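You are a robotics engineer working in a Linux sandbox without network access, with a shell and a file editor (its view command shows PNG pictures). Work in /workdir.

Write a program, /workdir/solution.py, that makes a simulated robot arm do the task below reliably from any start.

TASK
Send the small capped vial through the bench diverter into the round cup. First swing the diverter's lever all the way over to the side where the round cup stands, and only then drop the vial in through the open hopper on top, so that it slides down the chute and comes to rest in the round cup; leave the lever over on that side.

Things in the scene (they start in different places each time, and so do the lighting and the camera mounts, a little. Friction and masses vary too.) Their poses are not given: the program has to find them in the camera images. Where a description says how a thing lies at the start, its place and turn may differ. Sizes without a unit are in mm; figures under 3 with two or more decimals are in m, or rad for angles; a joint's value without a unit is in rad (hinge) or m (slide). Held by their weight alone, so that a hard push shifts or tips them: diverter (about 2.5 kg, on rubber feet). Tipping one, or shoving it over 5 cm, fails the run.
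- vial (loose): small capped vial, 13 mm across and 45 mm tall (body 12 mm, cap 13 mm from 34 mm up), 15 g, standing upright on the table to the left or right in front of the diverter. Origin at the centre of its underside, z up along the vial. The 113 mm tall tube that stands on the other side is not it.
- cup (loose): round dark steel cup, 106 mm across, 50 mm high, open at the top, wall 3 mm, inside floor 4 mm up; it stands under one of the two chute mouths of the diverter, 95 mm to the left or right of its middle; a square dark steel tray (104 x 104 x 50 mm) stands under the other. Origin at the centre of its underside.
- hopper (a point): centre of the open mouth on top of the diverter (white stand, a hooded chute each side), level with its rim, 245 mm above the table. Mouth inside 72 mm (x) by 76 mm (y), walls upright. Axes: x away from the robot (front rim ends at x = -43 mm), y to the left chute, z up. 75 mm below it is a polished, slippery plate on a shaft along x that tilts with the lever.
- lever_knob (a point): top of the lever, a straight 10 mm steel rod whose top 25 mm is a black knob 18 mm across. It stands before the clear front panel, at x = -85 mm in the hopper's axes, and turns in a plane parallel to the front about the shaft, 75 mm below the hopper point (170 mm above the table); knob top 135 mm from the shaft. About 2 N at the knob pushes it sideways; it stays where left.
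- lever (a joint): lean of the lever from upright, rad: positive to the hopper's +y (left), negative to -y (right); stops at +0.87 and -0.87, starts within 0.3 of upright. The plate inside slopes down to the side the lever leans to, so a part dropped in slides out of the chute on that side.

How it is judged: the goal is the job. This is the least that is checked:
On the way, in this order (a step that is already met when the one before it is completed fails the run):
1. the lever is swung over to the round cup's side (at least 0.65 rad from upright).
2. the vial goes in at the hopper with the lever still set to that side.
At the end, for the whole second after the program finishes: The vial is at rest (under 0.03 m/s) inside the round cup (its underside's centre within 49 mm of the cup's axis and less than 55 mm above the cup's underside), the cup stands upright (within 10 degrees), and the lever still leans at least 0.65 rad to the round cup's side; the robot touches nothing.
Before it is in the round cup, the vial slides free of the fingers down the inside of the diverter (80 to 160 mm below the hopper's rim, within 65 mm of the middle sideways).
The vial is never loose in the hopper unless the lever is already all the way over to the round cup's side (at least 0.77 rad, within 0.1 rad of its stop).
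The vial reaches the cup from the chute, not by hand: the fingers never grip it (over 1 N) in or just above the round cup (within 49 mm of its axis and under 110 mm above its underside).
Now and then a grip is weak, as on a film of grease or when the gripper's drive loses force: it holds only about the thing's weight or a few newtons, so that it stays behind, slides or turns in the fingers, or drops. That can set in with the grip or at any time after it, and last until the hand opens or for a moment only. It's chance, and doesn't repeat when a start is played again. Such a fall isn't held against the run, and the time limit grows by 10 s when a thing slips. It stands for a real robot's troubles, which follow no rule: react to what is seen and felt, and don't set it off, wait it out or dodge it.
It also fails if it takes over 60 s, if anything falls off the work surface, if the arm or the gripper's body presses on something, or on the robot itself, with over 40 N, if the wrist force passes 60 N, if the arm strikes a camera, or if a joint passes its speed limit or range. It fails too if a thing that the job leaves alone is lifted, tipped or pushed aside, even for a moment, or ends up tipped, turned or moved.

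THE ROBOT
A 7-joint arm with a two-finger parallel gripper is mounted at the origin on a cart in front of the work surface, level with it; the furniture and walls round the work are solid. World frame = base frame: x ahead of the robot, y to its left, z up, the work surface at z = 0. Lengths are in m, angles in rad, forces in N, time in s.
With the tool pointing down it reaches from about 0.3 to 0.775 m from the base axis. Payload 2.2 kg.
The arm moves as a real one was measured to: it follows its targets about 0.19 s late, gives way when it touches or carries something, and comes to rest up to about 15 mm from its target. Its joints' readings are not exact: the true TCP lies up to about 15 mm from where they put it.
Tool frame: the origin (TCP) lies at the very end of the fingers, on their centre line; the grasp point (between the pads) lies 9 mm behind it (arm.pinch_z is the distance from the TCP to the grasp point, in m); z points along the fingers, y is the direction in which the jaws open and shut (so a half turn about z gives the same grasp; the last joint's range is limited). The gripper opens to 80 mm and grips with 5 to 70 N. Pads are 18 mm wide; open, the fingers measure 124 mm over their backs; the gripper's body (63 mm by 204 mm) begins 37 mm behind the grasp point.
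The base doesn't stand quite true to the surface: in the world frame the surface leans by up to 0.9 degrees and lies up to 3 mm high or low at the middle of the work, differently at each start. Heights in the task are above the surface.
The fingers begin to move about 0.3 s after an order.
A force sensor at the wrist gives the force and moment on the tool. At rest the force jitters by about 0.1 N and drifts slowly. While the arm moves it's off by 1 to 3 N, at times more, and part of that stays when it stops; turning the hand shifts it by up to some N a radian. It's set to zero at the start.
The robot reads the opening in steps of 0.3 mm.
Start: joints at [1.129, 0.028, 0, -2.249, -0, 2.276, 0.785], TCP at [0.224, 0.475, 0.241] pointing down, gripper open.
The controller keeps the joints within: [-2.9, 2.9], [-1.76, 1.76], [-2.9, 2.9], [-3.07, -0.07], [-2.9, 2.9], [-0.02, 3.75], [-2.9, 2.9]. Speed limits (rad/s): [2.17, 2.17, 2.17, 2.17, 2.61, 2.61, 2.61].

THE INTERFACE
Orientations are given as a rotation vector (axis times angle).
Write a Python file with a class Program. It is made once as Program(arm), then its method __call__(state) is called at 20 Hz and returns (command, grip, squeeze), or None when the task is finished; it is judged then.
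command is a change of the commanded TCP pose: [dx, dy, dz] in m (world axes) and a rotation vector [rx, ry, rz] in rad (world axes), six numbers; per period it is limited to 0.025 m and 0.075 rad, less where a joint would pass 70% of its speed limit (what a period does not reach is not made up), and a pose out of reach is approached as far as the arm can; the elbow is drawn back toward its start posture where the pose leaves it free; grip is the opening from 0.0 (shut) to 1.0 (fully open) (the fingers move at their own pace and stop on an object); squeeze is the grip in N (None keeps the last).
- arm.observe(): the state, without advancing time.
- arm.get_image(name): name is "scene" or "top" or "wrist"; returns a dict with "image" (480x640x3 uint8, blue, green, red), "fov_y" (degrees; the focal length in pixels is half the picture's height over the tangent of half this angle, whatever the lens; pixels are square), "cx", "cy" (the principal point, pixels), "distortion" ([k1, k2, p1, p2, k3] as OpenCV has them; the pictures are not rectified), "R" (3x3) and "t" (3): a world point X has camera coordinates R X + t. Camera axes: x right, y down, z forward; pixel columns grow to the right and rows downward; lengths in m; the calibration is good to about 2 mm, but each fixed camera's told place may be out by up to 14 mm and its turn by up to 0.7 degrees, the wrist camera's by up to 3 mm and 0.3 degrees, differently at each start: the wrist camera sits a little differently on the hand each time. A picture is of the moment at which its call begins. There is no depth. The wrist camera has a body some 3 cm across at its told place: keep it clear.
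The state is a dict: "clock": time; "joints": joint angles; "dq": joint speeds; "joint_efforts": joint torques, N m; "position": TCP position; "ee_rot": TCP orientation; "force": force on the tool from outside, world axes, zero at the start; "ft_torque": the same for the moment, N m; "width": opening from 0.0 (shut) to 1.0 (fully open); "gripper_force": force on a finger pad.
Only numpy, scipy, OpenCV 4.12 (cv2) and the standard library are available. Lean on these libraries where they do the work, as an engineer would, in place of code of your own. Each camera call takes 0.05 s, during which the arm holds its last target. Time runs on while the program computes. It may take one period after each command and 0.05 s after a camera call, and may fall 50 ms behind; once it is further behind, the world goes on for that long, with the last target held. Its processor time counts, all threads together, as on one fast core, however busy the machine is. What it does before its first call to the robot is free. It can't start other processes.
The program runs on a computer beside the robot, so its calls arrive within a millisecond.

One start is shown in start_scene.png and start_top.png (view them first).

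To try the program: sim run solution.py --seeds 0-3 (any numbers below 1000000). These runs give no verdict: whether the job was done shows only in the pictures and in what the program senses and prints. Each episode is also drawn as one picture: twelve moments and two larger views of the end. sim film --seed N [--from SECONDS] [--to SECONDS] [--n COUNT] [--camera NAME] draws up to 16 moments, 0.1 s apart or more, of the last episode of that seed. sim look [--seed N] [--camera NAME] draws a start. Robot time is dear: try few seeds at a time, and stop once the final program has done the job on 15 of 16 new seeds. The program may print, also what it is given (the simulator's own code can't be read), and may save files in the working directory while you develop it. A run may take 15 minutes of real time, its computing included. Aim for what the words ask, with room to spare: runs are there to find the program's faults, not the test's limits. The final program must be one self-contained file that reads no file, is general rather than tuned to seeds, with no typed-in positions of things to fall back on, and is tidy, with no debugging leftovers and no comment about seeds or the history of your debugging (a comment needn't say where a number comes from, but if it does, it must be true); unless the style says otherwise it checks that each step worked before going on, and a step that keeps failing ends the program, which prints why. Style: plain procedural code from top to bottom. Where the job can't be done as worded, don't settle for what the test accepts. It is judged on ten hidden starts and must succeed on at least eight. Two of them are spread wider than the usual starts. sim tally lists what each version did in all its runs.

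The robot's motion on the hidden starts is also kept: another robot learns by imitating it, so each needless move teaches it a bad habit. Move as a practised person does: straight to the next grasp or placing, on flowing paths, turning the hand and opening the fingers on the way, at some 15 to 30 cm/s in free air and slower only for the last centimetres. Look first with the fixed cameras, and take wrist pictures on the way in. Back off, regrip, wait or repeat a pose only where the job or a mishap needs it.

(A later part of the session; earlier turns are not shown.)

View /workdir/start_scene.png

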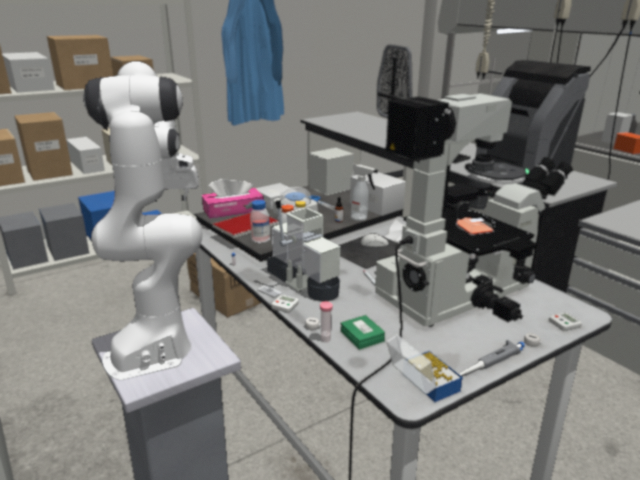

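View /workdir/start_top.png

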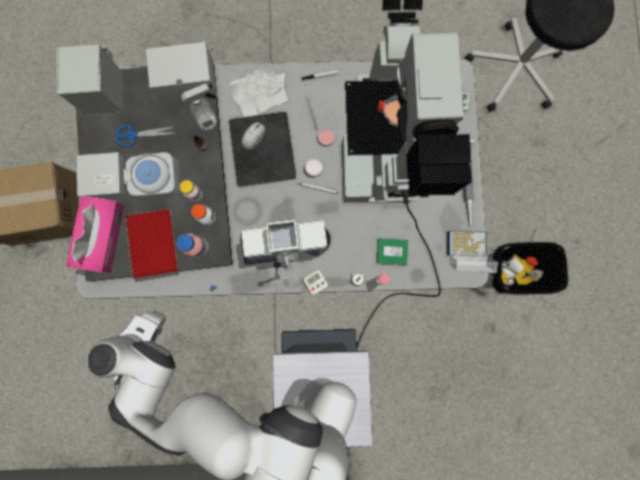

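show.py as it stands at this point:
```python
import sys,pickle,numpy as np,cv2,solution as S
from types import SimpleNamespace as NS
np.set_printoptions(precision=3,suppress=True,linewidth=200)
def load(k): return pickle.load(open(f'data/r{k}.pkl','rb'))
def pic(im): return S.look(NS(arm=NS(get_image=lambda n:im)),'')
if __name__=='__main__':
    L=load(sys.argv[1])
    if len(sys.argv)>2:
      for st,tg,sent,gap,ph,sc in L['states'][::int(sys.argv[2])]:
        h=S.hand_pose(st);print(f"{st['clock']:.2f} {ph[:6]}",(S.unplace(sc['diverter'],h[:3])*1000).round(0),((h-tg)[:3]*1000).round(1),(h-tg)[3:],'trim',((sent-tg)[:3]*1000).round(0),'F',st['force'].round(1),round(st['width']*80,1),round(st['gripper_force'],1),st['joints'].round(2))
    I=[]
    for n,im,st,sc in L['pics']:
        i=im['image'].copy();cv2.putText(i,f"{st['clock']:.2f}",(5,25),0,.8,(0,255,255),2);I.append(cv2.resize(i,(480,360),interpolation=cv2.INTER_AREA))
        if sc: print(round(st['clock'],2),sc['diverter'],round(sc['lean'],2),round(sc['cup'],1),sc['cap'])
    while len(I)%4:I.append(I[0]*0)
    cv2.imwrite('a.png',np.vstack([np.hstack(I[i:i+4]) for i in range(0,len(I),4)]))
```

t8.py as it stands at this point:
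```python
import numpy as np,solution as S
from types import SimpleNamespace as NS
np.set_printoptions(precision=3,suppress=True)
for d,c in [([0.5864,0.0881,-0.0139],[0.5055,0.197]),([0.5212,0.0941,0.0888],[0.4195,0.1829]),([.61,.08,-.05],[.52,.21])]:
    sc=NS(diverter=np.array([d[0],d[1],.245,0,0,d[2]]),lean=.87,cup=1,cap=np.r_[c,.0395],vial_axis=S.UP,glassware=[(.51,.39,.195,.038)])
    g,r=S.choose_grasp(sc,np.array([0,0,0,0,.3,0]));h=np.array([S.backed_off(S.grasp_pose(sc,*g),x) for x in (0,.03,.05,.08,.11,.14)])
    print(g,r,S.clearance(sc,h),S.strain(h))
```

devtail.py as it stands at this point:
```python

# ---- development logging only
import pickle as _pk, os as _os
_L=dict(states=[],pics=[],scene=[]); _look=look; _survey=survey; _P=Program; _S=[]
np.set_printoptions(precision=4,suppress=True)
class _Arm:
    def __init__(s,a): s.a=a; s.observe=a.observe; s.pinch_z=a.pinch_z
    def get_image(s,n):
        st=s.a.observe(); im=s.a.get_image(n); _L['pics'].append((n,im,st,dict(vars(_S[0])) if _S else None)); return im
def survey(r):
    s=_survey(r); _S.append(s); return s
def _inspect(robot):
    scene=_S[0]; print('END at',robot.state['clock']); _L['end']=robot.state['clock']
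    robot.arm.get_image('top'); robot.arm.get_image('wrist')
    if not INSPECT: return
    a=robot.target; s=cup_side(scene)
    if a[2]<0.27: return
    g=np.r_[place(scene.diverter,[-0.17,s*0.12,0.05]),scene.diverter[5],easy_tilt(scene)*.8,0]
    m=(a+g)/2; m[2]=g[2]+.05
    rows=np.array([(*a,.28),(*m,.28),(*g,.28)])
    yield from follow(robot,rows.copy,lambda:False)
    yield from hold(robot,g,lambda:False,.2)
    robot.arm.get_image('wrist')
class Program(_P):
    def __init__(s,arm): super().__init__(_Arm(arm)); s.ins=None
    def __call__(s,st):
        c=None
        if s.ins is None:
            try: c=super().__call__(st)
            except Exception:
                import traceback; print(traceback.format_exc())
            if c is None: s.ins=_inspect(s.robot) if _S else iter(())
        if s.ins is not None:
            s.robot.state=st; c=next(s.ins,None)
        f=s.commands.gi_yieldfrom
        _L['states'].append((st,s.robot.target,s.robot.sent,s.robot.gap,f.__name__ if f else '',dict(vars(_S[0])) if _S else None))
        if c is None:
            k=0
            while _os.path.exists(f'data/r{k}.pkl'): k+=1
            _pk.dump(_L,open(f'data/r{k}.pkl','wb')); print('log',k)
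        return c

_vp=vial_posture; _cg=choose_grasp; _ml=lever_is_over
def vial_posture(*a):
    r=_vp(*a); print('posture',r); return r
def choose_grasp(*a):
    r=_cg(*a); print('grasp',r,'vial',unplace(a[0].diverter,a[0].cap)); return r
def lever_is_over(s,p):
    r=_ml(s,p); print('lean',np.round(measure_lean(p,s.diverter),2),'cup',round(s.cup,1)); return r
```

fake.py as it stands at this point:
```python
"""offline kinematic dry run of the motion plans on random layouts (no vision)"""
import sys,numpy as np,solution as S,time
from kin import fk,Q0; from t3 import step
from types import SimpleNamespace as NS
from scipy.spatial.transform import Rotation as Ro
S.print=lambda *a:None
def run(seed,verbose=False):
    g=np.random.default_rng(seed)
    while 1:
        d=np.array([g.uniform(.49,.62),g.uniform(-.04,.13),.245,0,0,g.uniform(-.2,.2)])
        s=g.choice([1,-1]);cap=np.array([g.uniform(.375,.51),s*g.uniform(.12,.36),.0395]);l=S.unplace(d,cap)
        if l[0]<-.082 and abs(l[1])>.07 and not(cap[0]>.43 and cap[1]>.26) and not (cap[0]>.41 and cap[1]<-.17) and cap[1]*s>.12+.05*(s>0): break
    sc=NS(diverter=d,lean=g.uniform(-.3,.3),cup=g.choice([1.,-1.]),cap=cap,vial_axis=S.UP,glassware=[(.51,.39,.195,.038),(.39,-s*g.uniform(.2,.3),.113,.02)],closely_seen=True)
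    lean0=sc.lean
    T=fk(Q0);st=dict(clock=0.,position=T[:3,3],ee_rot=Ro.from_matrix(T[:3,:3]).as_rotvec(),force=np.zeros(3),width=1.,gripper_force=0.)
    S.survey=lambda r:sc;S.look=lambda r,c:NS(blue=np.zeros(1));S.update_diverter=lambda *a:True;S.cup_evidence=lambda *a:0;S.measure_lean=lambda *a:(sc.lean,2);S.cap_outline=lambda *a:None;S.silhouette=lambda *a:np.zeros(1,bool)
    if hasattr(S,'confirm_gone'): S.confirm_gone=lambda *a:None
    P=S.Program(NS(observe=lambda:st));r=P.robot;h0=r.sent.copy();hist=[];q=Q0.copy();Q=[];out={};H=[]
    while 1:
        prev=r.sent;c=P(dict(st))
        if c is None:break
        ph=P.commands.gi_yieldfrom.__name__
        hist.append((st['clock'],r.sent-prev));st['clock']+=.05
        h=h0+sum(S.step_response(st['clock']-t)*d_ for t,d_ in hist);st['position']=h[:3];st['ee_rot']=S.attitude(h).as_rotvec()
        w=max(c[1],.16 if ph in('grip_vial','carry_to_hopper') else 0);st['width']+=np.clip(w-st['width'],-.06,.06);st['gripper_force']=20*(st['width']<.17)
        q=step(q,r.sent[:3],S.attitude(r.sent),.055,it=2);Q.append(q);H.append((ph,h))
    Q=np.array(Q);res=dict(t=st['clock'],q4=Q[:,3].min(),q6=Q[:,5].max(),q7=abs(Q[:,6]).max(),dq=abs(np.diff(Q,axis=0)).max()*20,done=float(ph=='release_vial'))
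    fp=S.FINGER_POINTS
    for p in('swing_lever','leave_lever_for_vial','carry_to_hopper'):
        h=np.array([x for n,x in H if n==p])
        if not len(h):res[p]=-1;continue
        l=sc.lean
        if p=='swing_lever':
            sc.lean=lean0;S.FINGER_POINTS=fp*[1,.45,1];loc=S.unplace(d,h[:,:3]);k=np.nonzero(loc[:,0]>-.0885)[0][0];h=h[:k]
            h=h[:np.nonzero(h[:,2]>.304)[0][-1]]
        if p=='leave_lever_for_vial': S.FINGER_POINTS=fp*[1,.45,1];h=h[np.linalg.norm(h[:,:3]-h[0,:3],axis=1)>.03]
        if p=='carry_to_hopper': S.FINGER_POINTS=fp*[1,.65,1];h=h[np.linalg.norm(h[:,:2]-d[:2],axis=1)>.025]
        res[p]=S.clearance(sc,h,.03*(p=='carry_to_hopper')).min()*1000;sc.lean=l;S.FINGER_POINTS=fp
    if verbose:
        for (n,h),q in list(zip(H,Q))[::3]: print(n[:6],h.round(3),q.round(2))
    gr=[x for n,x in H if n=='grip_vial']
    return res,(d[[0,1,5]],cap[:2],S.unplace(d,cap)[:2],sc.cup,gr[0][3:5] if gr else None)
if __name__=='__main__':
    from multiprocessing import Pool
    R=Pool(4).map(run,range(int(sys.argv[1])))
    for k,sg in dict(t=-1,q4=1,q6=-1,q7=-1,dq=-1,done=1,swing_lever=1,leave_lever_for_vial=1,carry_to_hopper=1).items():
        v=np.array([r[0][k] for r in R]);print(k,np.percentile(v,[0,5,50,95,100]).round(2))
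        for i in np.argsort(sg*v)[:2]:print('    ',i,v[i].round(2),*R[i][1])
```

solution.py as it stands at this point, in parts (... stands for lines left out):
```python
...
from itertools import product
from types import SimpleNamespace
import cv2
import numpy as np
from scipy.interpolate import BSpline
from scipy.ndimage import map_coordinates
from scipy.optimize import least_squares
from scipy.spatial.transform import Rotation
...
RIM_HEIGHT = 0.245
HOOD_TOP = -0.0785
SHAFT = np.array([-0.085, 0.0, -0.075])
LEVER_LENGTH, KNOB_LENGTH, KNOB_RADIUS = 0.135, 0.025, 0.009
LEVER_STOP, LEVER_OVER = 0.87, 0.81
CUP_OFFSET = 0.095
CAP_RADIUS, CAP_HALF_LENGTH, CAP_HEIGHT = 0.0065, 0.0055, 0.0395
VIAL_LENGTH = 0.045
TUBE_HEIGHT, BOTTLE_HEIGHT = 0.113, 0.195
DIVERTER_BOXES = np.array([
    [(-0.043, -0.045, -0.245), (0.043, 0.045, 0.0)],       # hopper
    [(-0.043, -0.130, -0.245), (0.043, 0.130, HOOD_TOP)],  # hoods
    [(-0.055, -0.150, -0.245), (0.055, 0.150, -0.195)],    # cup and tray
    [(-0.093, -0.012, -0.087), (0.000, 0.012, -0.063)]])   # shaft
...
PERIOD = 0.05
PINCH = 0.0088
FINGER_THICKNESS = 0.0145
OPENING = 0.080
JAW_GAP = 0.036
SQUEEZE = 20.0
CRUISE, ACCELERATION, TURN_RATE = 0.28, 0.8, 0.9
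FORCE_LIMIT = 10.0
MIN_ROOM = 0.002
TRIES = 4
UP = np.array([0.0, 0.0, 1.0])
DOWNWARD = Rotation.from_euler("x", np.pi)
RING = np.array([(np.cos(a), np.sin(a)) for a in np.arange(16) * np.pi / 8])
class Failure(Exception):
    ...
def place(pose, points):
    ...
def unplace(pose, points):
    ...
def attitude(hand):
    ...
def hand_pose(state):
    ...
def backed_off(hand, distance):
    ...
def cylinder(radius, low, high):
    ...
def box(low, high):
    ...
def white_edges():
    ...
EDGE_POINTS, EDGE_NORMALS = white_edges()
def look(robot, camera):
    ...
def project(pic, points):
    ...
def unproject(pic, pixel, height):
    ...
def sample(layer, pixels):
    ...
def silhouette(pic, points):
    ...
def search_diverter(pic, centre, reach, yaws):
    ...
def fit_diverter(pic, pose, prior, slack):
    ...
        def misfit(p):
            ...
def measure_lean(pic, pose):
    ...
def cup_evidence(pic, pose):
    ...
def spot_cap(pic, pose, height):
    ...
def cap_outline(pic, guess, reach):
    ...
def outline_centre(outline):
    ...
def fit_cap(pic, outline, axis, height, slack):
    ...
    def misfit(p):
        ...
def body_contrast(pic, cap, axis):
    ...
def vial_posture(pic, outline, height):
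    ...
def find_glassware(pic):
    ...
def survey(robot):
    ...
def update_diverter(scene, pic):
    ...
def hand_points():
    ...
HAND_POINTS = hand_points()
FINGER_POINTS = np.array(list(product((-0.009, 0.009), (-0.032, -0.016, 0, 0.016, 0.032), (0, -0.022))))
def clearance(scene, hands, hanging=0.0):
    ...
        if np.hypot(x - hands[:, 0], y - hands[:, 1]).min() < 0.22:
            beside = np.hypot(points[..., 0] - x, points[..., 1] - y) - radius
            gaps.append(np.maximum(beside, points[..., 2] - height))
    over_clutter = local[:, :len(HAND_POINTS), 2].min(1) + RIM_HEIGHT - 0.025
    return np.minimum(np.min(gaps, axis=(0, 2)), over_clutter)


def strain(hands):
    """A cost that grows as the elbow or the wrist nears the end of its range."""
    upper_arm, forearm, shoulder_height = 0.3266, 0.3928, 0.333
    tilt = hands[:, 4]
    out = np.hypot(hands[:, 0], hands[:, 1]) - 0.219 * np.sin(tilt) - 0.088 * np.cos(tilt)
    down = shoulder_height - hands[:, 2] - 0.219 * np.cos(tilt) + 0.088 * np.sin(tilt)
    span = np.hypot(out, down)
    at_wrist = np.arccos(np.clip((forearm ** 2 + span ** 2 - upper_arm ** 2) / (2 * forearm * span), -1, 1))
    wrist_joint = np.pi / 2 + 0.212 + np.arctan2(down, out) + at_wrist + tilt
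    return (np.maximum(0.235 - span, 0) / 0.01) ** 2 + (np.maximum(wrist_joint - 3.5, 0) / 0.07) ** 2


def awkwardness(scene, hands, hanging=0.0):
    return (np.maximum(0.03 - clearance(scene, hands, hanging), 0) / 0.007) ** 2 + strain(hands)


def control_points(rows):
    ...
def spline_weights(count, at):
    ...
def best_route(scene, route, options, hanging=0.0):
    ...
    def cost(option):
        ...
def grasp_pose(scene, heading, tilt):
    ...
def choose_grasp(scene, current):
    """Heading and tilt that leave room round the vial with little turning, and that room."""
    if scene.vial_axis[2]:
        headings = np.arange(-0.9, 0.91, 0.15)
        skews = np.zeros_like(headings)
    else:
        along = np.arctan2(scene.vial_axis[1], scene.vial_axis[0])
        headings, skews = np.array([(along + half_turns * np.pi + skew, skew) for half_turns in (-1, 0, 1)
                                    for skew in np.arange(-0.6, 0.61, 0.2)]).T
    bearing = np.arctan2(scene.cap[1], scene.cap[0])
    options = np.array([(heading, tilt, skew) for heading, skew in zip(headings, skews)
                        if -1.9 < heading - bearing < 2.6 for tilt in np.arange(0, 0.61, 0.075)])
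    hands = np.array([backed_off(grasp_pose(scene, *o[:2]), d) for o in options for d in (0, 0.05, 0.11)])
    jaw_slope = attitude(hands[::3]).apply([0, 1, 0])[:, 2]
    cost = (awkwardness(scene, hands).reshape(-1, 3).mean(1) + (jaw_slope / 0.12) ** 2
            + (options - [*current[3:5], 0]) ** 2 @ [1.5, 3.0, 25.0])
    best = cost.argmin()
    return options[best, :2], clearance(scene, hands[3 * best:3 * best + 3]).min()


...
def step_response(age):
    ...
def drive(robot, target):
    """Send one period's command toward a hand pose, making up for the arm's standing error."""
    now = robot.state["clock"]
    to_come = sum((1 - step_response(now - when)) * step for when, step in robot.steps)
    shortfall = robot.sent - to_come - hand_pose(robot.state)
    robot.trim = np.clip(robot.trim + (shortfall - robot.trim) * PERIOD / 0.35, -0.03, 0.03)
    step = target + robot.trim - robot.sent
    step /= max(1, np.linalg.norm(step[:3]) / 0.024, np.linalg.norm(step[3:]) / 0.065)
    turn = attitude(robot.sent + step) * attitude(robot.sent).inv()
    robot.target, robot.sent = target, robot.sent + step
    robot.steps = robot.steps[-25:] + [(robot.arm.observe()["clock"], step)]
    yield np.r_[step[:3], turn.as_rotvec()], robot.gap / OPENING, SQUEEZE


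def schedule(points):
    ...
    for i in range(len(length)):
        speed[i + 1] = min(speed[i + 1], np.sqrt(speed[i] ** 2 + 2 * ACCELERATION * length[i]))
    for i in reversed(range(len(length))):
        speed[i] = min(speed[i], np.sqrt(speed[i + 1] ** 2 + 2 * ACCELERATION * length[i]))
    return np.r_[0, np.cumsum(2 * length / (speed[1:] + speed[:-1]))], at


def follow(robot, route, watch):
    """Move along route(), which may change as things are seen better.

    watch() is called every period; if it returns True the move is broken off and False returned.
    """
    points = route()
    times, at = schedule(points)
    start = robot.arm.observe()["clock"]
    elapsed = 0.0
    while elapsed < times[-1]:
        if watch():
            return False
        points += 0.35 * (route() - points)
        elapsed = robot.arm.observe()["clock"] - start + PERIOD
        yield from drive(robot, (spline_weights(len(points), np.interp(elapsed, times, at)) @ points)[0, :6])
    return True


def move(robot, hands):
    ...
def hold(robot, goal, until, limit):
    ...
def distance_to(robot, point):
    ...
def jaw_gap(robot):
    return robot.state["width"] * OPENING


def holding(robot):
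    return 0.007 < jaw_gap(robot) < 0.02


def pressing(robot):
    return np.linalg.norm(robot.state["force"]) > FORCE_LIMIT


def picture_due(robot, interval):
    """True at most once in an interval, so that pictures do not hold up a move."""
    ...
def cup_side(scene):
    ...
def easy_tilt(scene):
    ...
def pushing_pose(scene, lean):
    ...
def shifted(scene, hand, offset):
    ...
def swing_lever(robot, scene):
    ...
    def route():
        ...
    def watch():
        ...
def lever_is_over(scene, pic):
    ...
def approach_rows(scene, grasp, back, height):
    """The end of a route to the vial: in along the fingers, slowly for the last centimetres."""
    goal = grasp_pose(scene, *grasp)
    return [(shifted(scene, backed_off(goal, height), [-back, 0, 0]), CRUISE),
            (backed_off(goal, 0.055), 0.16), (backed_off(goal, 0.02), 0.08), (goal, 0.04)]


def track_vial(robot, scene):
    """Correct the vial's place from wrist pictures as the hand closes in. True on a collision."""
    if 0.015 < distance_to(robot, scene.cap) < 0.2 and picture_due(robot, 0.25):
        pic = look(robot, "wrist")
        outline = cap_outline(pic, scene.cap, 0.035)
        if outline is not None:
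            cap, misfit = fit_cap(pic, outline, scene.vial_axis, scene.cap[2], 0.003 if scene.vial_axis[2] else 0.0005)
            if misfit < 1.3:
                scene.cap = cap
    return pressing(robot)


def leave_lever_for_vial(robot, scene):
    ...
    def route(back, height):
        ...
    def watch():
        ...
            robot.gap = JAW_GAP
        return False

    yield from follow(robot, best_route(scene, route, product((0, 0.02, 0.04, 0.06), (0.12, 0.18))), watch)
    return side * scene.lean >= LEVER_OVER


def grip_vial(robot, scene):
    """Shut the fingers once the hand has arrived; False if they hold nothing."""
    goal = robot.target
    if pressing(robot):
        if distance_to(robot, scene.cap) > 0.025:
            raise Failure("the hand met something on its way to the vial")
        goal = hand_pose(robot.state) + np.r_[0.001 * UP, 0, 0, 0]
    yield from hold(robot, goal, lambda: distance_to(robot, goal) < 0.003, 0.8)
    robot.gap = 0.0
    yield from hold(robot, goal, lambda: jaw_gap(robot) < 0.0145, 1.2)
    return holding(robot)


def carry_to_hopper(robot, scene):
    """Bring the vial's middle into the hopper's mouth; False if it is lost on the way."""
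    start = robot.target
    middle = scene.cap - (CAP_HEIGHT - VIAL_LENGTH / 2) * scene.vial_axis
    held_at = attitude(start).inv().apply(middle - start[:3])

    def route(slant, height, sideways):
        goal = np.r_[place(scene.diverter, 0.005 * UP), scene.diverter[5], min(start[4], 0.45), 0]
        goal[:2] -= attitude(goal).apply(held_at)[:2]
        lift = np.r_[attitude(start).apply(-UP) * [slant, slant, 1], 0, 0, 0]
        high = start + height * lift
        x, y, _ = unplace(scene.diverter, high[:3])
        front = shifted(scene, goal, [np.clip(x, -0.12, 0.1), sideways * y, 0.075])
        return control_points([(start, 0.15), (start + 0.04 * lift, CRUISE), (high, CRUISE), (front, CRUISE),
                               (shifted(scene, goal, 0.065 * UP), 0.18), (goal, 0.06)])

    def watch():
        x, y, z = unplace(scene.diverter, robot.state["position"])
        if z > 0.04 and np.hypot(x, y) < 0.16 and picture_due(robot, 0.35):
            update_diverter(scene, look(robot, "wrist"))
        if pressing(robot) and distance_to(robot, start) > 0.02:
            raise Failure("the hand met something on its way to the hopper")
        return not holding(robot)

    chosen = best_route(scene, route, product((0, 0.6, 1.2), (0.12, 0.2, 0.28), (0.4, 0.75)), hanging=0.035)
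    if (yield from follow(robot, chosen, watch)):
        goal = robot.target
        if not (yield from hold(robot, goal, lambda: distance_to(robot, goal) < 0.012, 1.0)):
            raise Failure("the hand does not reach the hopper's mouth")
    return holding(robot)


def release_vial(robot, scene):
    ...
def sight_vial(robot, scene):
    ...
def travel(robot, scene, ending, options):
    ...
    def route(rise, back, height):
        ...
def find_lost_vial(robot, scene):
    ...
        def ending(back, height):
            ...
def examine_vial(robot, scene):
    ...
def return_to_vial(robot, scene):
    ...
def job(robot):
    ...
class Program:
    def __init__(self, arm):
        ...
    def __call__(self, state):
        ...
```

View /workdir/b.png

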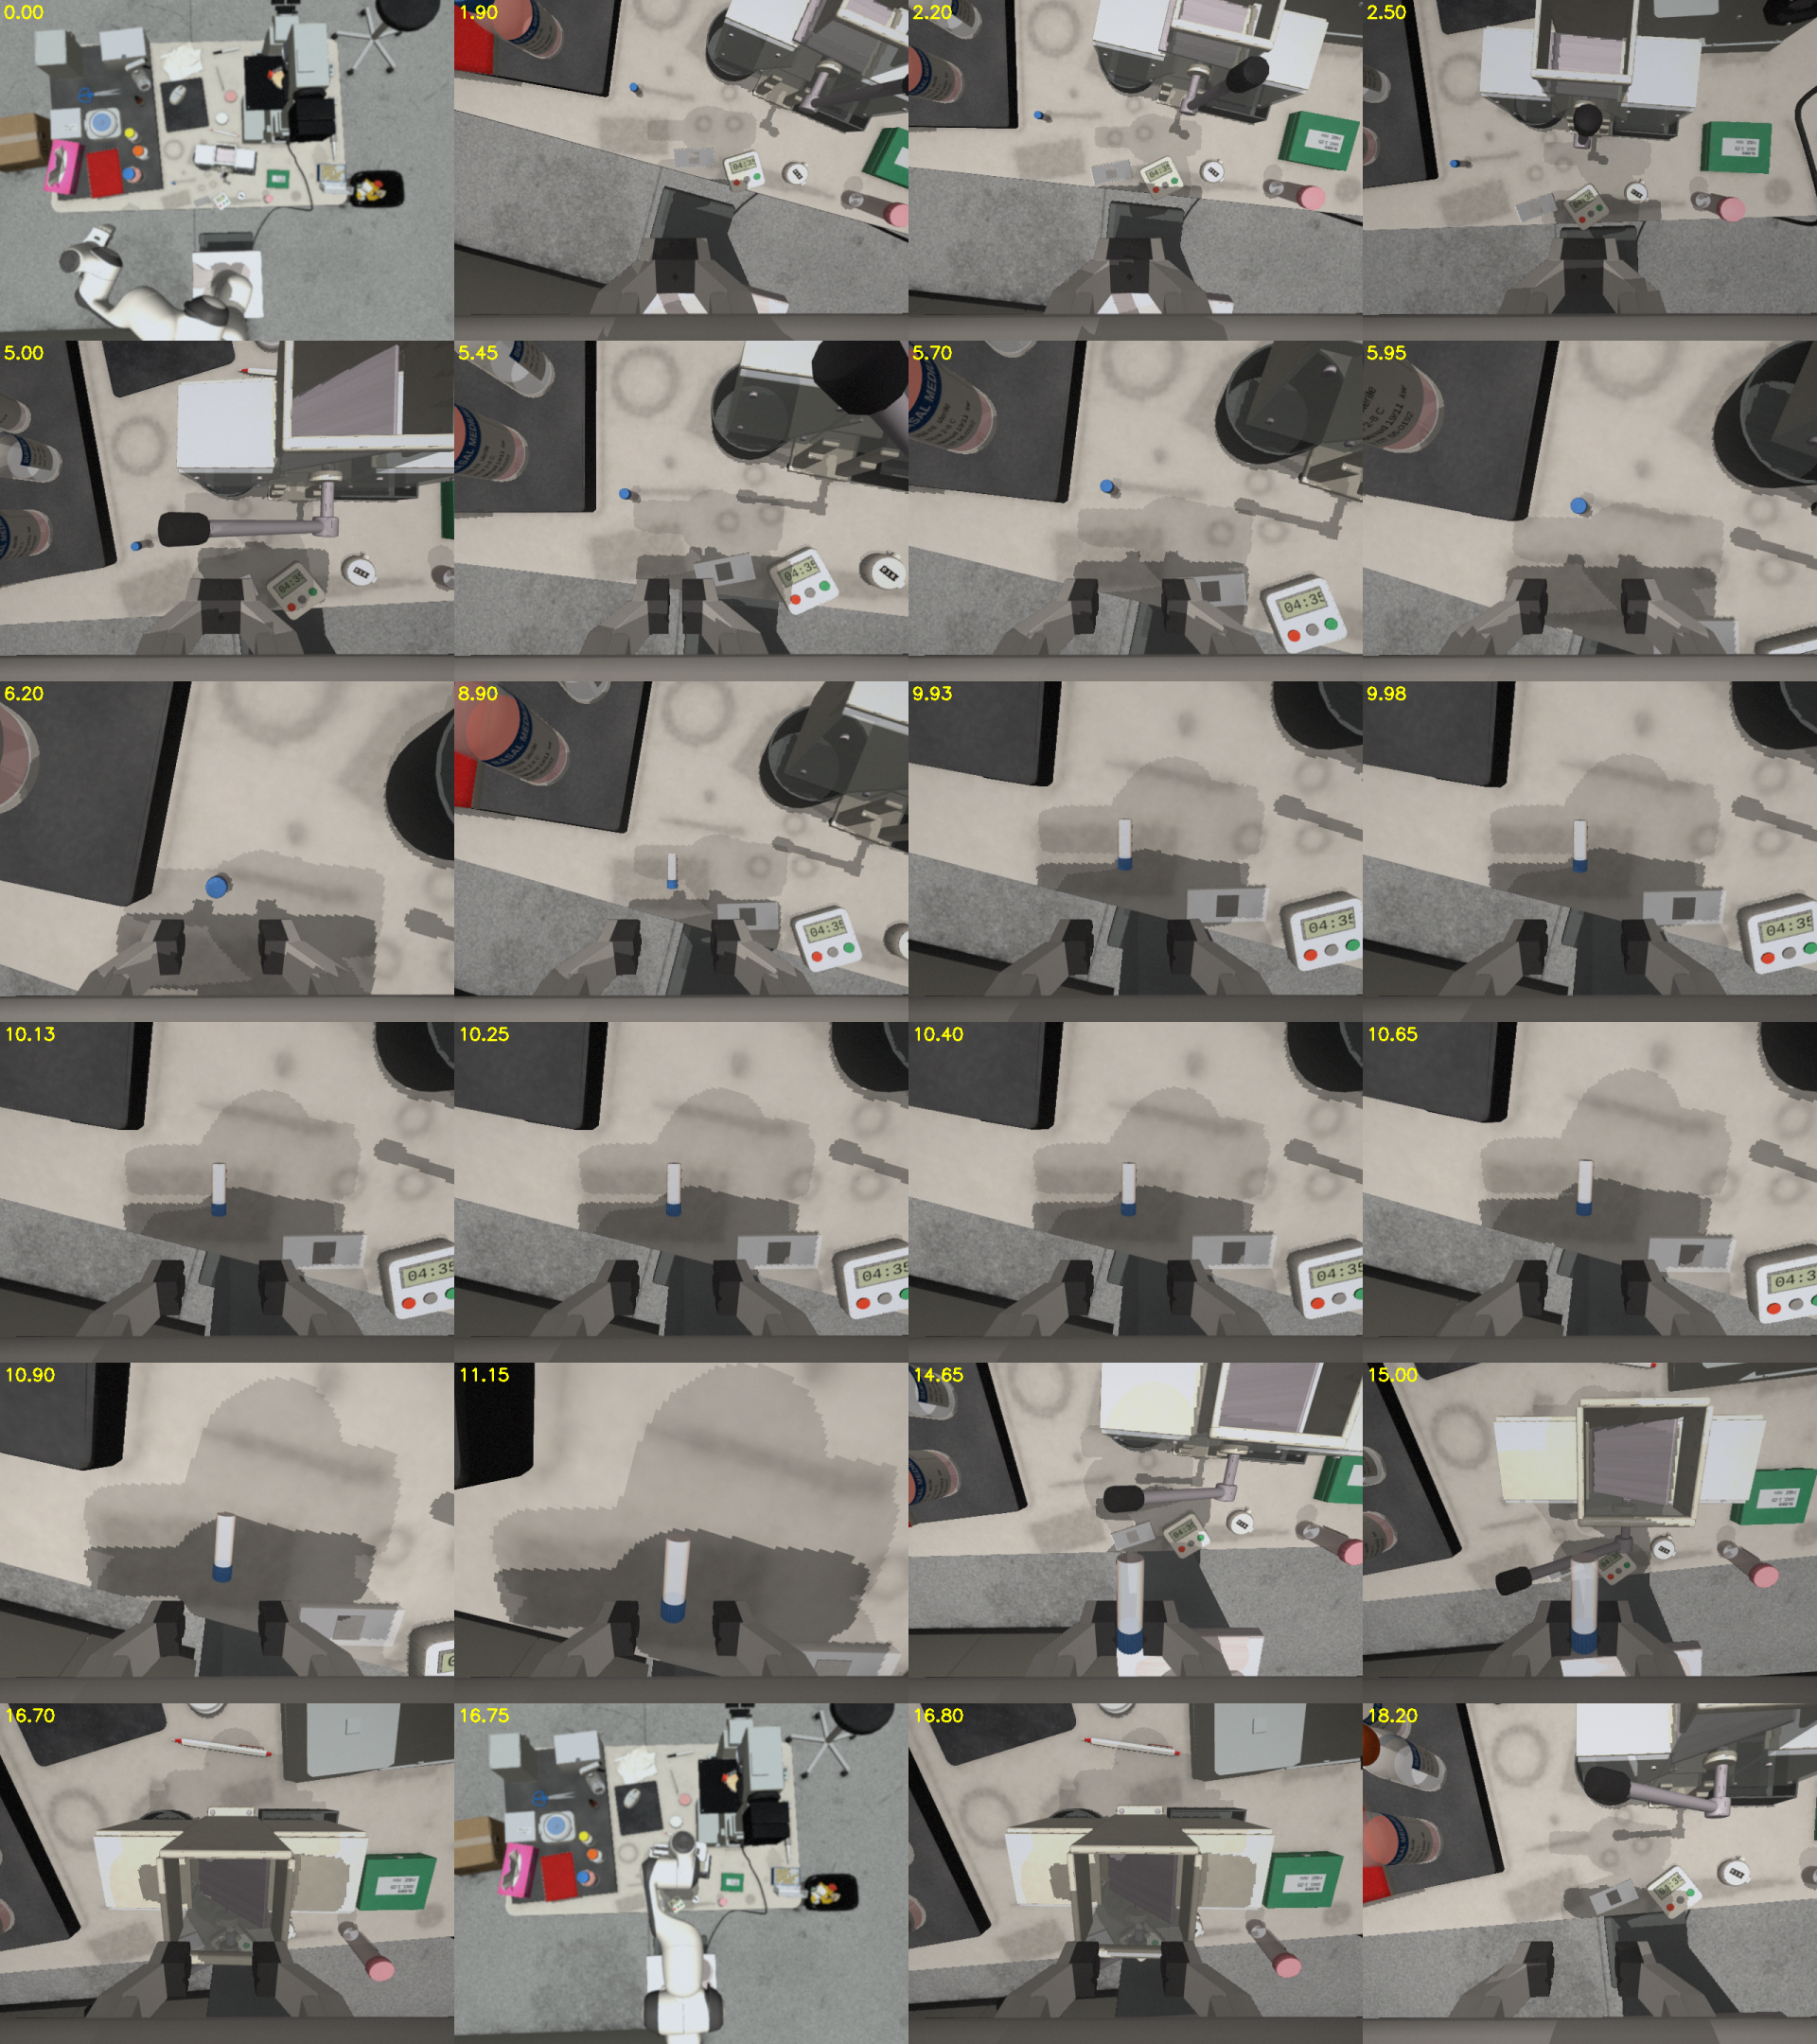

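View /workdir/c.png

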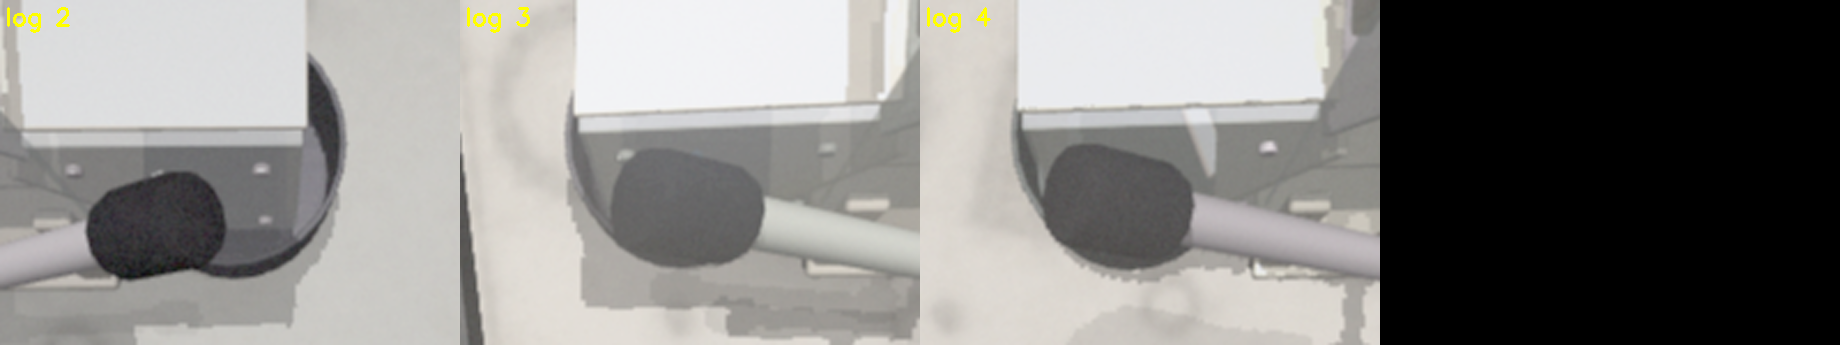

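```bash
cd /workdir; python3 - <<'E'
s=open('solution.py').read()
def rep(a,b,new):
    global s
    i=s.index(a);j=s.index(b,i) if b else len(s);s=s[:i]+new+s[j:]
def sub(a,b):
    global s
    assert a in s,a; s=s.replace(a,b)
sub('''    robot.trim = np.clip(robot.trim + (shortfall - robot.trim) * PERIOD / 0.35, -0.03, 0.03)
''','''    if not touching(robot):
        robot.trim = np.clip(robot.trim + (shortfall - robot.trim) * PERIOD / 0.35, -0.12, 0.12)
''')
rep('def follow','def move','''def pace(robot):
    """Share of the planned speed: less while a swung-out elbow and a straight wrist make joints race."""
    joints = robot.state["joints"]
    return np.clip(1.45 - 0.65 * abs(joints[2]) / max(abs(np.sin(joints[5])), 0.15), 0.45, 1.0)


def follow(robot, route, watch):
    """Move along route(), which may change as things are seen better.

    watch() is called every period; if it returns True the move is broken off and False returned.
    """
    points = route()
    times, at = schedule(points)
    elapsed, before = 0.0, robot.arm.observe()["clock"] - PERIOD
    while elapsed < times[-1]:
        if watch():
            return False
        points += 0.35 * (route() - points)
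        now = robot.arm.observe()["clock"]
        elapsed, before = elapsed + (now - before) * pace(robot), now
        yield from drive(robot, (spline_weights(len(points), np.interp(elapsed, times, at)) @ points)[0, :6])
    return True


''')
sub('''def pressing''','''def touching(robot):
    return robot.state["force"][2] > 5.0


def pressing''')
rep('def grip_vial','def carry_to','''def grip_vial(robot, scene):
    """Shut the fingers once the hand has arrived or has met the bench; False if they hold nothing."""
    goal = robot.target
    yield from hold(robot, goal, lambda: distance_to(robot, goal) < 0.003 or touching(robot), 1.5)
    if distance_to(robot, goal) > 0.015:
        raise Failure("the hand does not get to the vial")
    if touching(robot):
        goal = np.r_[goal[:2], robot.state["position"][2] + 0.002, goal[3:]]
    robot.gap = 0.0
    yield from hold(robot, goal, lambda: jaw_gap(robot) < 0.0145, 1.2)
    return holding(robot)


''')
sub('''    return (np.maximum(0.235 - span, 0) / 0.01) ** 2 + (np.maximum(wrist_joint - 3.5, 0) / 0.07) ** 2
''','''    straight = np.clip((wrist_joint - 2.9) / 0.2, 0, 1)
    return straight + excess(0.235 - span, 0.01) + excess(wrist_joint - 3.5, 0.07) + excess(wrist_joint - 3.68, 0.005)
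''')
sub('''    return (np.maximum(0.03 - clearance(scene, hands, hanging), 0) / 0.007) ** 2 + strain(hands)
''','''    room = clearance(scene, hands, hanging)
    return excess(0.03 - room, 0.007) + excess(0.008 - room, 0.001) + strain(hands)
''')
sub('''def strain(hands):
    """A cost that grows as the elbow or the wrist nears the end of its range."""''','''def excess(amount, scale):
    return (np.maximum(amount, 0) / scale) ** 2


def strain(hands):
    """A cost that grows as the wrist straightens, or it or the elbow nears the end of its range."""''')
sub("np.arange(0, 0.61, 0.075)","np.arange(0, 0.67, 0.06)")
sub('''    return [(shifted(scene, backed_off(goal, height), [-back, 0, 0]), CRUISE),
            (backed_off(goal, 0.055), 0.16), (backed_off(goal, 0.02), 0.08), (goal, 0.04)]''','''    care = 1.0 if scene.vial_axis[2] else 0.5
    return [(shifted(scene, backed_off(goal, height), [-back, 0, 0]), CRUISE),
            (backed_off(goal, 0.055), 0.16), (backed_off(goal, 0.02), 0.08 * care), (goal, 0.04 * care)]''')
sub('''                scene.cap = cap
    return pressing(robot)''','''                scene.cap = cap
    return pressing(robot) or touching(robot) and distance_to(robot, scene.cap) < 0.025''')
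sub("closes in. True on a collision.","closes in. True on contact.")
open('solution.py','w').write(s)
d=open('devtail.py').read()
i=d.index("    g=np.r_[place");j=d.index("class Program(_P)")
d=d[:i]+'''    t=easy_tilt(scene)*.8
    g=np.r_[place(scene.diverter,[-0.17,s*0.2,0.02]),scene.diverter[5],t,0]
    m=np.r_[place(scene.diverter,[-0.08,s*0.0,0.09]),scene.diverter[5],t,0]
    m2=np.r_[place(scene.diverter,[-0.19,s*0.02,0.04]),scene.diverter[5],t,0]
    rows=np.array([(*a,.28),(*m,.28),(*m2,.28),(*g,.28)])
    def w():
        if unplace(scene.diverter,robot.state['position'])[0]<-.14 and picture_due(robot,.2): robot.arm.get_image('wrist')
    yield from follow(robot,rows.copy,w)
    yield from hold(robot,g,lambda:False,.2)
    robot.arm.get_image('wrist')
'''+d[j:]
open('devtail.py','w').write(d)
f=open('fake.py').read().replace("gripper_force=0.)","gripper_force=0.,joints=Q0)").replace("H.append((ph,h))","H.append((ph,h));st['joints']=Q[max(0,len(Q)-5)]")
open('fake.py','w').write(f)
E
cat > fin.py <<'E'
from show import *
rows=[]
for k in sys.argv[1:]:
    L=load(k);o=[];P=[x for x in L['pics'] if x[0]=='wrist' and x[2]['clock']>L['end']+.2]
    if not P: continue
    for j in np.linspace(0,len(P)-1,3).round().astype(int):
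        n,im,st,sc=P[j];p=pic(im)
        u,v=S.project(p,S.place(sc['diverter'],[-.01,np.sign(sc['cup'])*.095,-.22])).astype(int)
        i=cv2.getRectSubPix(im['image'],(140,120),(float(u),float(v)));i=cv2.resize(np.clip(i*(200/np.percentile(i,70)).clip(1,2.5),0,255).astype('uint8'),None,fx=2.2,fy=2.2,interpolation=cv2.INTER_CUBIC)
        cv2.putText(i,'log '+k,(5,25),0,.7,(0,0,255),2);o.append(i)
    rows.append(np.hstack(o))
if len(rows)%2:rows.append(rows[0]*0)
cv2.imwrite('c.png',np.vstack([np.hstack(rows[i:i+2]) for i in range(0,len(rows),2)]))
E
export OMP_NUM_THREADS=1 OPENBLAS_NUM_THREADS=1; python3 fake.py 200; python3 t8.py;  python3 show.py 3 3 | awk '$1>4.5 && $1<9.5' | cut -c1-175
```

```text
t [ 3.8   9.35 10.15 11.26 12.2 ]
     127 12.2 [ 0.6148  0.0984 -0.0928] [ 0.3814 -0.3402] [-0.1917 -0.4583] 1.0 [-0.15    0.0601]
     126 12.0 [0.5962 0.1199 0.0122] [ 0.3919 -0.3071] [-0.2095 -0.4245] 1.0 [0.   0.06]
q4 [-3.06 -2.94 -2.76 -2.65 -2.59]
     70 -3.06 [ 0.517  -0.0395  0.1137] [ 0.4065 -0.1237] [-0.1193 -0.0711] -1.0 [-0.2997  0.4199]
     152 -3.0 [ 0.5025  0.0341 -0.0885] [0.3989 0.2064] [-0.1184  0.1625] 1.0 [0.15 0.36]
q6 [2.56 2.79 2.91 3.52 3.65]
     70 3.65 [ 0.517  -0.0395  0.1137] [ 0.4065 -0.1237] [-0.1193 -0.0711] -1.0 [-0.2997  0.4199]
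     191 3.65 [ 0.5278  0.0904 -0.1486] [0.4514 0.2562] [-0.1001  0.1527] 1.0 [0.15 0.54]
q7 [0.79 0.88 1.17 1.7  1.96]
     93 1.96 [0.6164 0.0349 0.1057] [0.3794 0.3546] [-0.2019  0.3429] -1.0 [-0.2999  0.0601]
     42 1.95 [0.5906 0.0346 0.1434] [0.3877 0.3541] [-0.1551  0.3453] -1.0 [-0.2999  0.0601]
dq [0.61 0.72 0.81 1.34 4.28]
     96 4.28 [0.5104 0.0549 0.0646] [ 0.4362 -0.1228] [-0.0855 -0.1725] -1.0 [0.   0.42]
     73 3.31 [ 0.554   0.0116 -0.0926] [ 0.4047 -0.1277] [-0.1358 -0.1525] -1.0 [-0.3   0.24]
done [0. 1. 1. 1. 1.]
     47 0.0 [ 0.5864  0.0881 -0.0139] [0.5055 0.197 ] [-0.0824  0.1077] 1.0 None
     94 0.0 [0.5212 0.0941 0.0888] [0.4195 0.1829] [-0.0934  0.0975] 1.0 None
swing_lever [21.88 22.83 26.2  30.89 32.92]
     158 21.88 [ 0.5043  0.0466 -0.1759] [0.385  0.1707] [-0.1392  0.1013] -1.0 [-0.0001  0.3   ]
     183 21.89 [0.5349 0.119  0.1728] [ 0.3803 -0.2111] [-0.209  -0.2986] -1.0 [0.15   0.0001]
leave_lever_for_vial [-1.   16.46 27.08 29.32 30.49]
     47 -1.0 [ 0.5864  0.0881 -0.0139] [0.5055 0.197 ] [-0.0824  0.1077] 1.0 None
     94 -1.0 [0.5212 0.0941 0.0888] [0.4195 0.1829] [-0.0934  0.0975] 1.0 None
carry_to_hopper [-1.   14.39 27.58 35.02 37.4 ]
     47 -1.0 [ 0.5864  0.0881 -0.0139] [0.5055 0.197 ] [-0.0824  0.1077] 1.0 None
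     94 -1.0 [0.5212 0.0941 0.0888] [0.4195 0.1829] [-0.0934  0.0975] 1.0 None
[-0.3   0.42] 0.0 [0.    0.    0.006 0.004 0.005 0.014] [1. 1. 1. 1. 1. 1.]
[-0.15  0.36] 0.0 [0.    0.    0.009 0.005 0.006 0.016] [1. 1. 1. 1. 1. 1.]
[0.3 0.6] 0.010169916032761038 [0.01  0.01  0.011 0.012 0.017 0.033] [6.197 5.567 4.89  3.588 2.184 1.151]
4.60 leave_ [-132.   71.    9.] [32.7 -8.4 56.3] [-0.152 -0.075  0.005] trim [-2.  0.  3.] F [-0.7 -0.7  0.5] 0.5 0.0 [ 0.41 -0.21 -0.07 -2.63 -0.02  2.86  1.17]
4.75 leave_ [-150.   74.  -11.] [ 16.1 -16.2  74.8] [-0.192 -0.082  0.004] trim [-4. -1.  4.] F [-1.5  0.6  0.8] 0.5 0.0 [ 0.42 -0.2  -0.06 -2.73 -0.03  3.    1.14]
4.95 leave_ [-171.   85.  -55.] [-18.  -19.6  78.9] [-0.148 -0.059 -0.001] trim [-4. -1.  2.] F [-1.2 -0.4 -0.9] 6.5 0.0 [ 0.38 -0.1   0.01 -2.82 -0.04  3.26  1.07]
5.15 leave_ [-169.   96.  -95.] [-42.4 -20.2  69.6] [-0.064 -0.026  0.001] trim [-2. -0. -4.] F [-0.9  0.5 -0. ] 25.9 0.0 [ 0.35  0.08  0.08 -2.81  0.02  3.46  0.96]
5.30 leave_ [-154.  103. -123.] [-43.8 -21.8  65.4] [-0.04  -0.027  0.004] trim [  0.   2. -11.] F [-0.9 -0.2 -0.8] 35.5 0.0 [ 0.35  0.21  0.08 -2.74  0.03  3.52  0.91]
5.50 leave_ [-127.  117. -156.] [-23.9 -14.6  45.5] [-0.023 -0.024  0.008] trim [  2.   4. -16.] F [-0.1 -0.1 -0.8] 36.0 0.0 [ 0.35  0.37  0.07 -2.62  0.04  3.57  0.88]
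5.70 leave_ [-110.  127. -187.] [-12.9  -9.   27.5] [-0.013 -0.019  0.008] trim [  3.   5. -19.] F [ 0.2  0.  -0.7] 36.0 0.0 [ 0.36  0.51  0.06 -2.53  0.04  3.62  0.87]
5.85 leave_ [-103.  132. -205.] [-8.9 -5.9 15.9] [-0.009 -0.016  0.007] trim [  4.   6. -19.] F [-0.3  0.6 -0.8] 36.0 0.0 [ 0.37  0.57  0.06 -2.48  0.04  3.64  0.87]
6.00 grip_v [ -98.  136. -216.] [-3.5 -2.6  4.8] [-0.007 -0.012  0.004] trim [  4.   6. -19.] F [-0.1  1.3 -0.7] 36.0 0.0 [ 0.38  0.62  0.05 -2.45  0.04  3.65  0.87]
6.15 grip_v [ -94.  138. -222.] [ 0.3 -0.6 -0.8] [-0.005 -0.007  0.002] trim [  4.   6. -19.] F [-0.5  0.2 -0.4] 36.0 0.0 [ 0.39  0.64  0.04 -2.43  0.04  3.66  0.87]
6.30 grip_v [ -93.  139. -223.] [ 1.7  0.1 -2. ] [-0.003 -0.005  0.001] trim [  4.   6. -19.] F [-0.5  0.1 -0.5] 36.0 0.0 [ 0.39  0.65  0.04 -2.42  0.04  3.66  0.87]
6.45 grip_v [ -92.  139. -223.] [ 2.1  0.3 -1.7] [-0.002 -0.003 -0.001] trim [  3.   6. -18.] F [-0.6  0.   0. ] 33.9 0.0 [ 0.4   0.65  0.03 -2.42  0.04  3.67  0.87]
6.60 grip_v [ -92.  139. -223.] [ 2.2  0.3 -1.6] [-0.001 -0.003 -0.002] trim [  3.   6. -18.] F [-0.6  0.1 -0.4] 20.4 0.0 [ 0.4   0.65  0.03 -2.42  0.04  3.67  0.87]
6.75 carry_ [ -92.  139. -223.] [ 4.6  1.3 -4.7] [-0.    -0.002 -0.002] trim [  2.   6. -18.] F [-0.5  0.1 -0.5] 11.8 19.9 [ 0.4   0.65  0.03 -2.42  0.04  3.67  0.87]
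6.90 carry_ [ -92.  139. -222.] [ 16.9   6.9 -20.6] [ 0.    -0.001 -0.003] trim [  2.   6. -17.] F [-0.5 -0.1 -0.6] 11.8 19.9 [ 0.4   0.65  0.03 -2.42  0.04  3.67  0.87]
7.05 carry_ [ -94.  138. -219.] [ 34.9  15.  -44.5] [ 0.001  0.005 -0.004] trim [  0.   6. -16.] F [ 0.4  0.5 -1.6] 11.8 19.9 [ 0.41  0.64  0.03 -2.43  0.04  3.68  0.87]
7.20 carry_ [-105.  132. -206.] [ 47.1  20.4 -61.4] [ 0.002  0.01  -0.004] trim [ -2.   5. -14.] F [-0.1  0.  -1.9] 11.8 19.9 [ 0.41  0.59  0.03 -2.49  0.04  3.69  0.87]
7.35 carry_ [-121.  123. -177.] [ 54.   23.4 -64.9] [ 0.005  0.023 -0.005] trim [ -5.   4. -12.] F [ 0.1  0.5 -0.4] 11.8 19.9 [ 0.41  0.48  0.03 -2.58  0.04  3.69  0.87]
7.50 carry_ [-143.  110. -141.] [ 47.2  25.2 -66.5] [ 0.027  0.038 -0.006] trim [ -8.   3. -11.] F [-1.2 -0.2 -0.5] 11.8 19.9 [ 0.41  0.33  0.03 -2.7   0.04  3.66  0.87]
7.65 carry_ [-165.   97. -106.] [ 24.   27.1 -70.8] [ 0.067  0.037 -0.006] trim [-11.   2. -11.] F [-1.9  0.7 -1.1] 11.8 19.9 [ 0.41  0.15  0.03 -2.8   0.04  3.55  0.88]
7.80 carry_ [-178.   83.  -67.] [ -4.4  26.1 -68.4] [ 0.106  0.033 -0.003] trim [-15.   1. -10.] F [-1.9 -0.1 -1.3] 11.8 19.9 [ 0.4  -0.06  0.01 -2.86  0.03  3.37  0.91]
7.95 carry_ [-178.   67.  -24.] [-30.2  22.5 -57.3] [0.132 0.038 0.003] trim [-17.   0. -12.] F [-1.  -0.2 -0.7] 11.8 19.9 [ 0.38 -0.24  0.   -2.86  0.03  3.16  0.93]
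8.10 carry_ [-171.   50.   15.] [-52.8  17.9 -43.9] [0.129 0.048 0.007] trim [-16.   1. -13.] F [-1.  -0.2 -1.5] 11.8 19.9 [ 0.34 -0.36  0.   -2.82  0.03  2.98  0.96]
8.25 carry_ [-153.   36.   49.] [-81.   19.3 -27.7] [0.106 0.054 0.01 ] trim [-15.   3. -16.] F [-1.3 -0.5 -0. ] 11.8 19.9 [ 0.3  -0.4   0.   -2.74  0.03  2.85  0.99]
8.45 carry_ [-118.   22.   78.] [-80.   14.3   5.2] [0.045 0.043 0.009] trim [ -8.   4. -18.] F [-2.   0.4 -0.1] 11.8 19.9 [ 0.25 -0.36 -0.   -2.61  0.02  2.74  1.02]
8.60 carry_ [-83.  16.  87.] [-75.2  13.9  32.2] [0.018 0.035 0.007] trim [ -4.   5. -21.] F [-0.7  0.7  1.7] 11.8 19.9 [ 0.23 -0.27 -0.01 -2.5   0.01  2.72  1.02]
8.80 carry_ [-39.   8.  70.] [-40.6   8.5  34.1] [-0.008  0.009  0.002] trim [  0.   5. -21.] F [0.3 0.2 0.3] 11.8 19.9 [ 0.21 -0.12 -0.03 -2.38 -0.    2.72  1.02]
8.95 carry_ [-16.   4.  45.] [-22.3   5.2  29.3] [-0.02  -0.02  -0.002] trim [  4.   5. -19.] F [ 0.4  0.2 -0.6] 11.8 19.9 [ 0.2  -0.02 -0.03 -2.31 -0.01  2.73  1.02]
9.15 carry_ [ 0.  3. 20.] [-5.9  2.9 12.9] [-0.02  -0.027 -0.004] trim [  6.   5. -17.] F [ 0.1  0.4 -0.1] 11.8 19.9 [ 0.2   0.07 -0.04 -2.28 -0.01  2.77  1.01]
9.30 releas [5. 3. 8.] [-1.1  2.3  3. ] [-0.015 -0.022 -0.005] trim [  6.   4. -15.] F [-0.4  0.4 -0.7] 11.8 19.9 [ 0.19  0.1  -0.04 -2.27 -0.01  2.8   1.  ]
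9.45 releas [7. 2. 3.] [ 0.9  1.5 -1.5] [-0.012 -0.017 -0.006] trim [  6.   4. -15.] F [-0.5  0.4 -0.5] 11.8 19.9 [ 0.19  0.11 -0.04 -2.27 -0.01  2.82  1.  ]
4.8 [ 0.599  0.095  0.253 -0.025 -0.004 -0.041] 0.87 2.8 [0.507 0.223 0.047]
5.05 [ 0.599  0.095  0.253 -0.025 -0.004 -0.041] 0.87 2.8 [0.508 0.226 0.045]
5.3 [ 0.599  0.095  0.253 -0.025 -0.004 -0.041] 0.87 2.8 [0.507 0.23  0.043]
5.55 [ 0.599  0.095  0.253 -0.025 -0.004 -0.041] 0.87 2.8 [0.508 0.231 0.04 ]
8.25 [ 0.599  0.095  0.253 -0.025 -0.004 -0.041] 0.87 2.8 [0.506 0.23  0.038]
8.6 [ 0.599  0.096  0.251 -0.022 -0.003 -0.041] 0.87 2.8 [0.507 0.23  0.037]
8.95 [ 0.599  0.092  0.25  -0.024 -0.004 -0.043] 0.87 2.8 [0.506 0.227 0.035]
```

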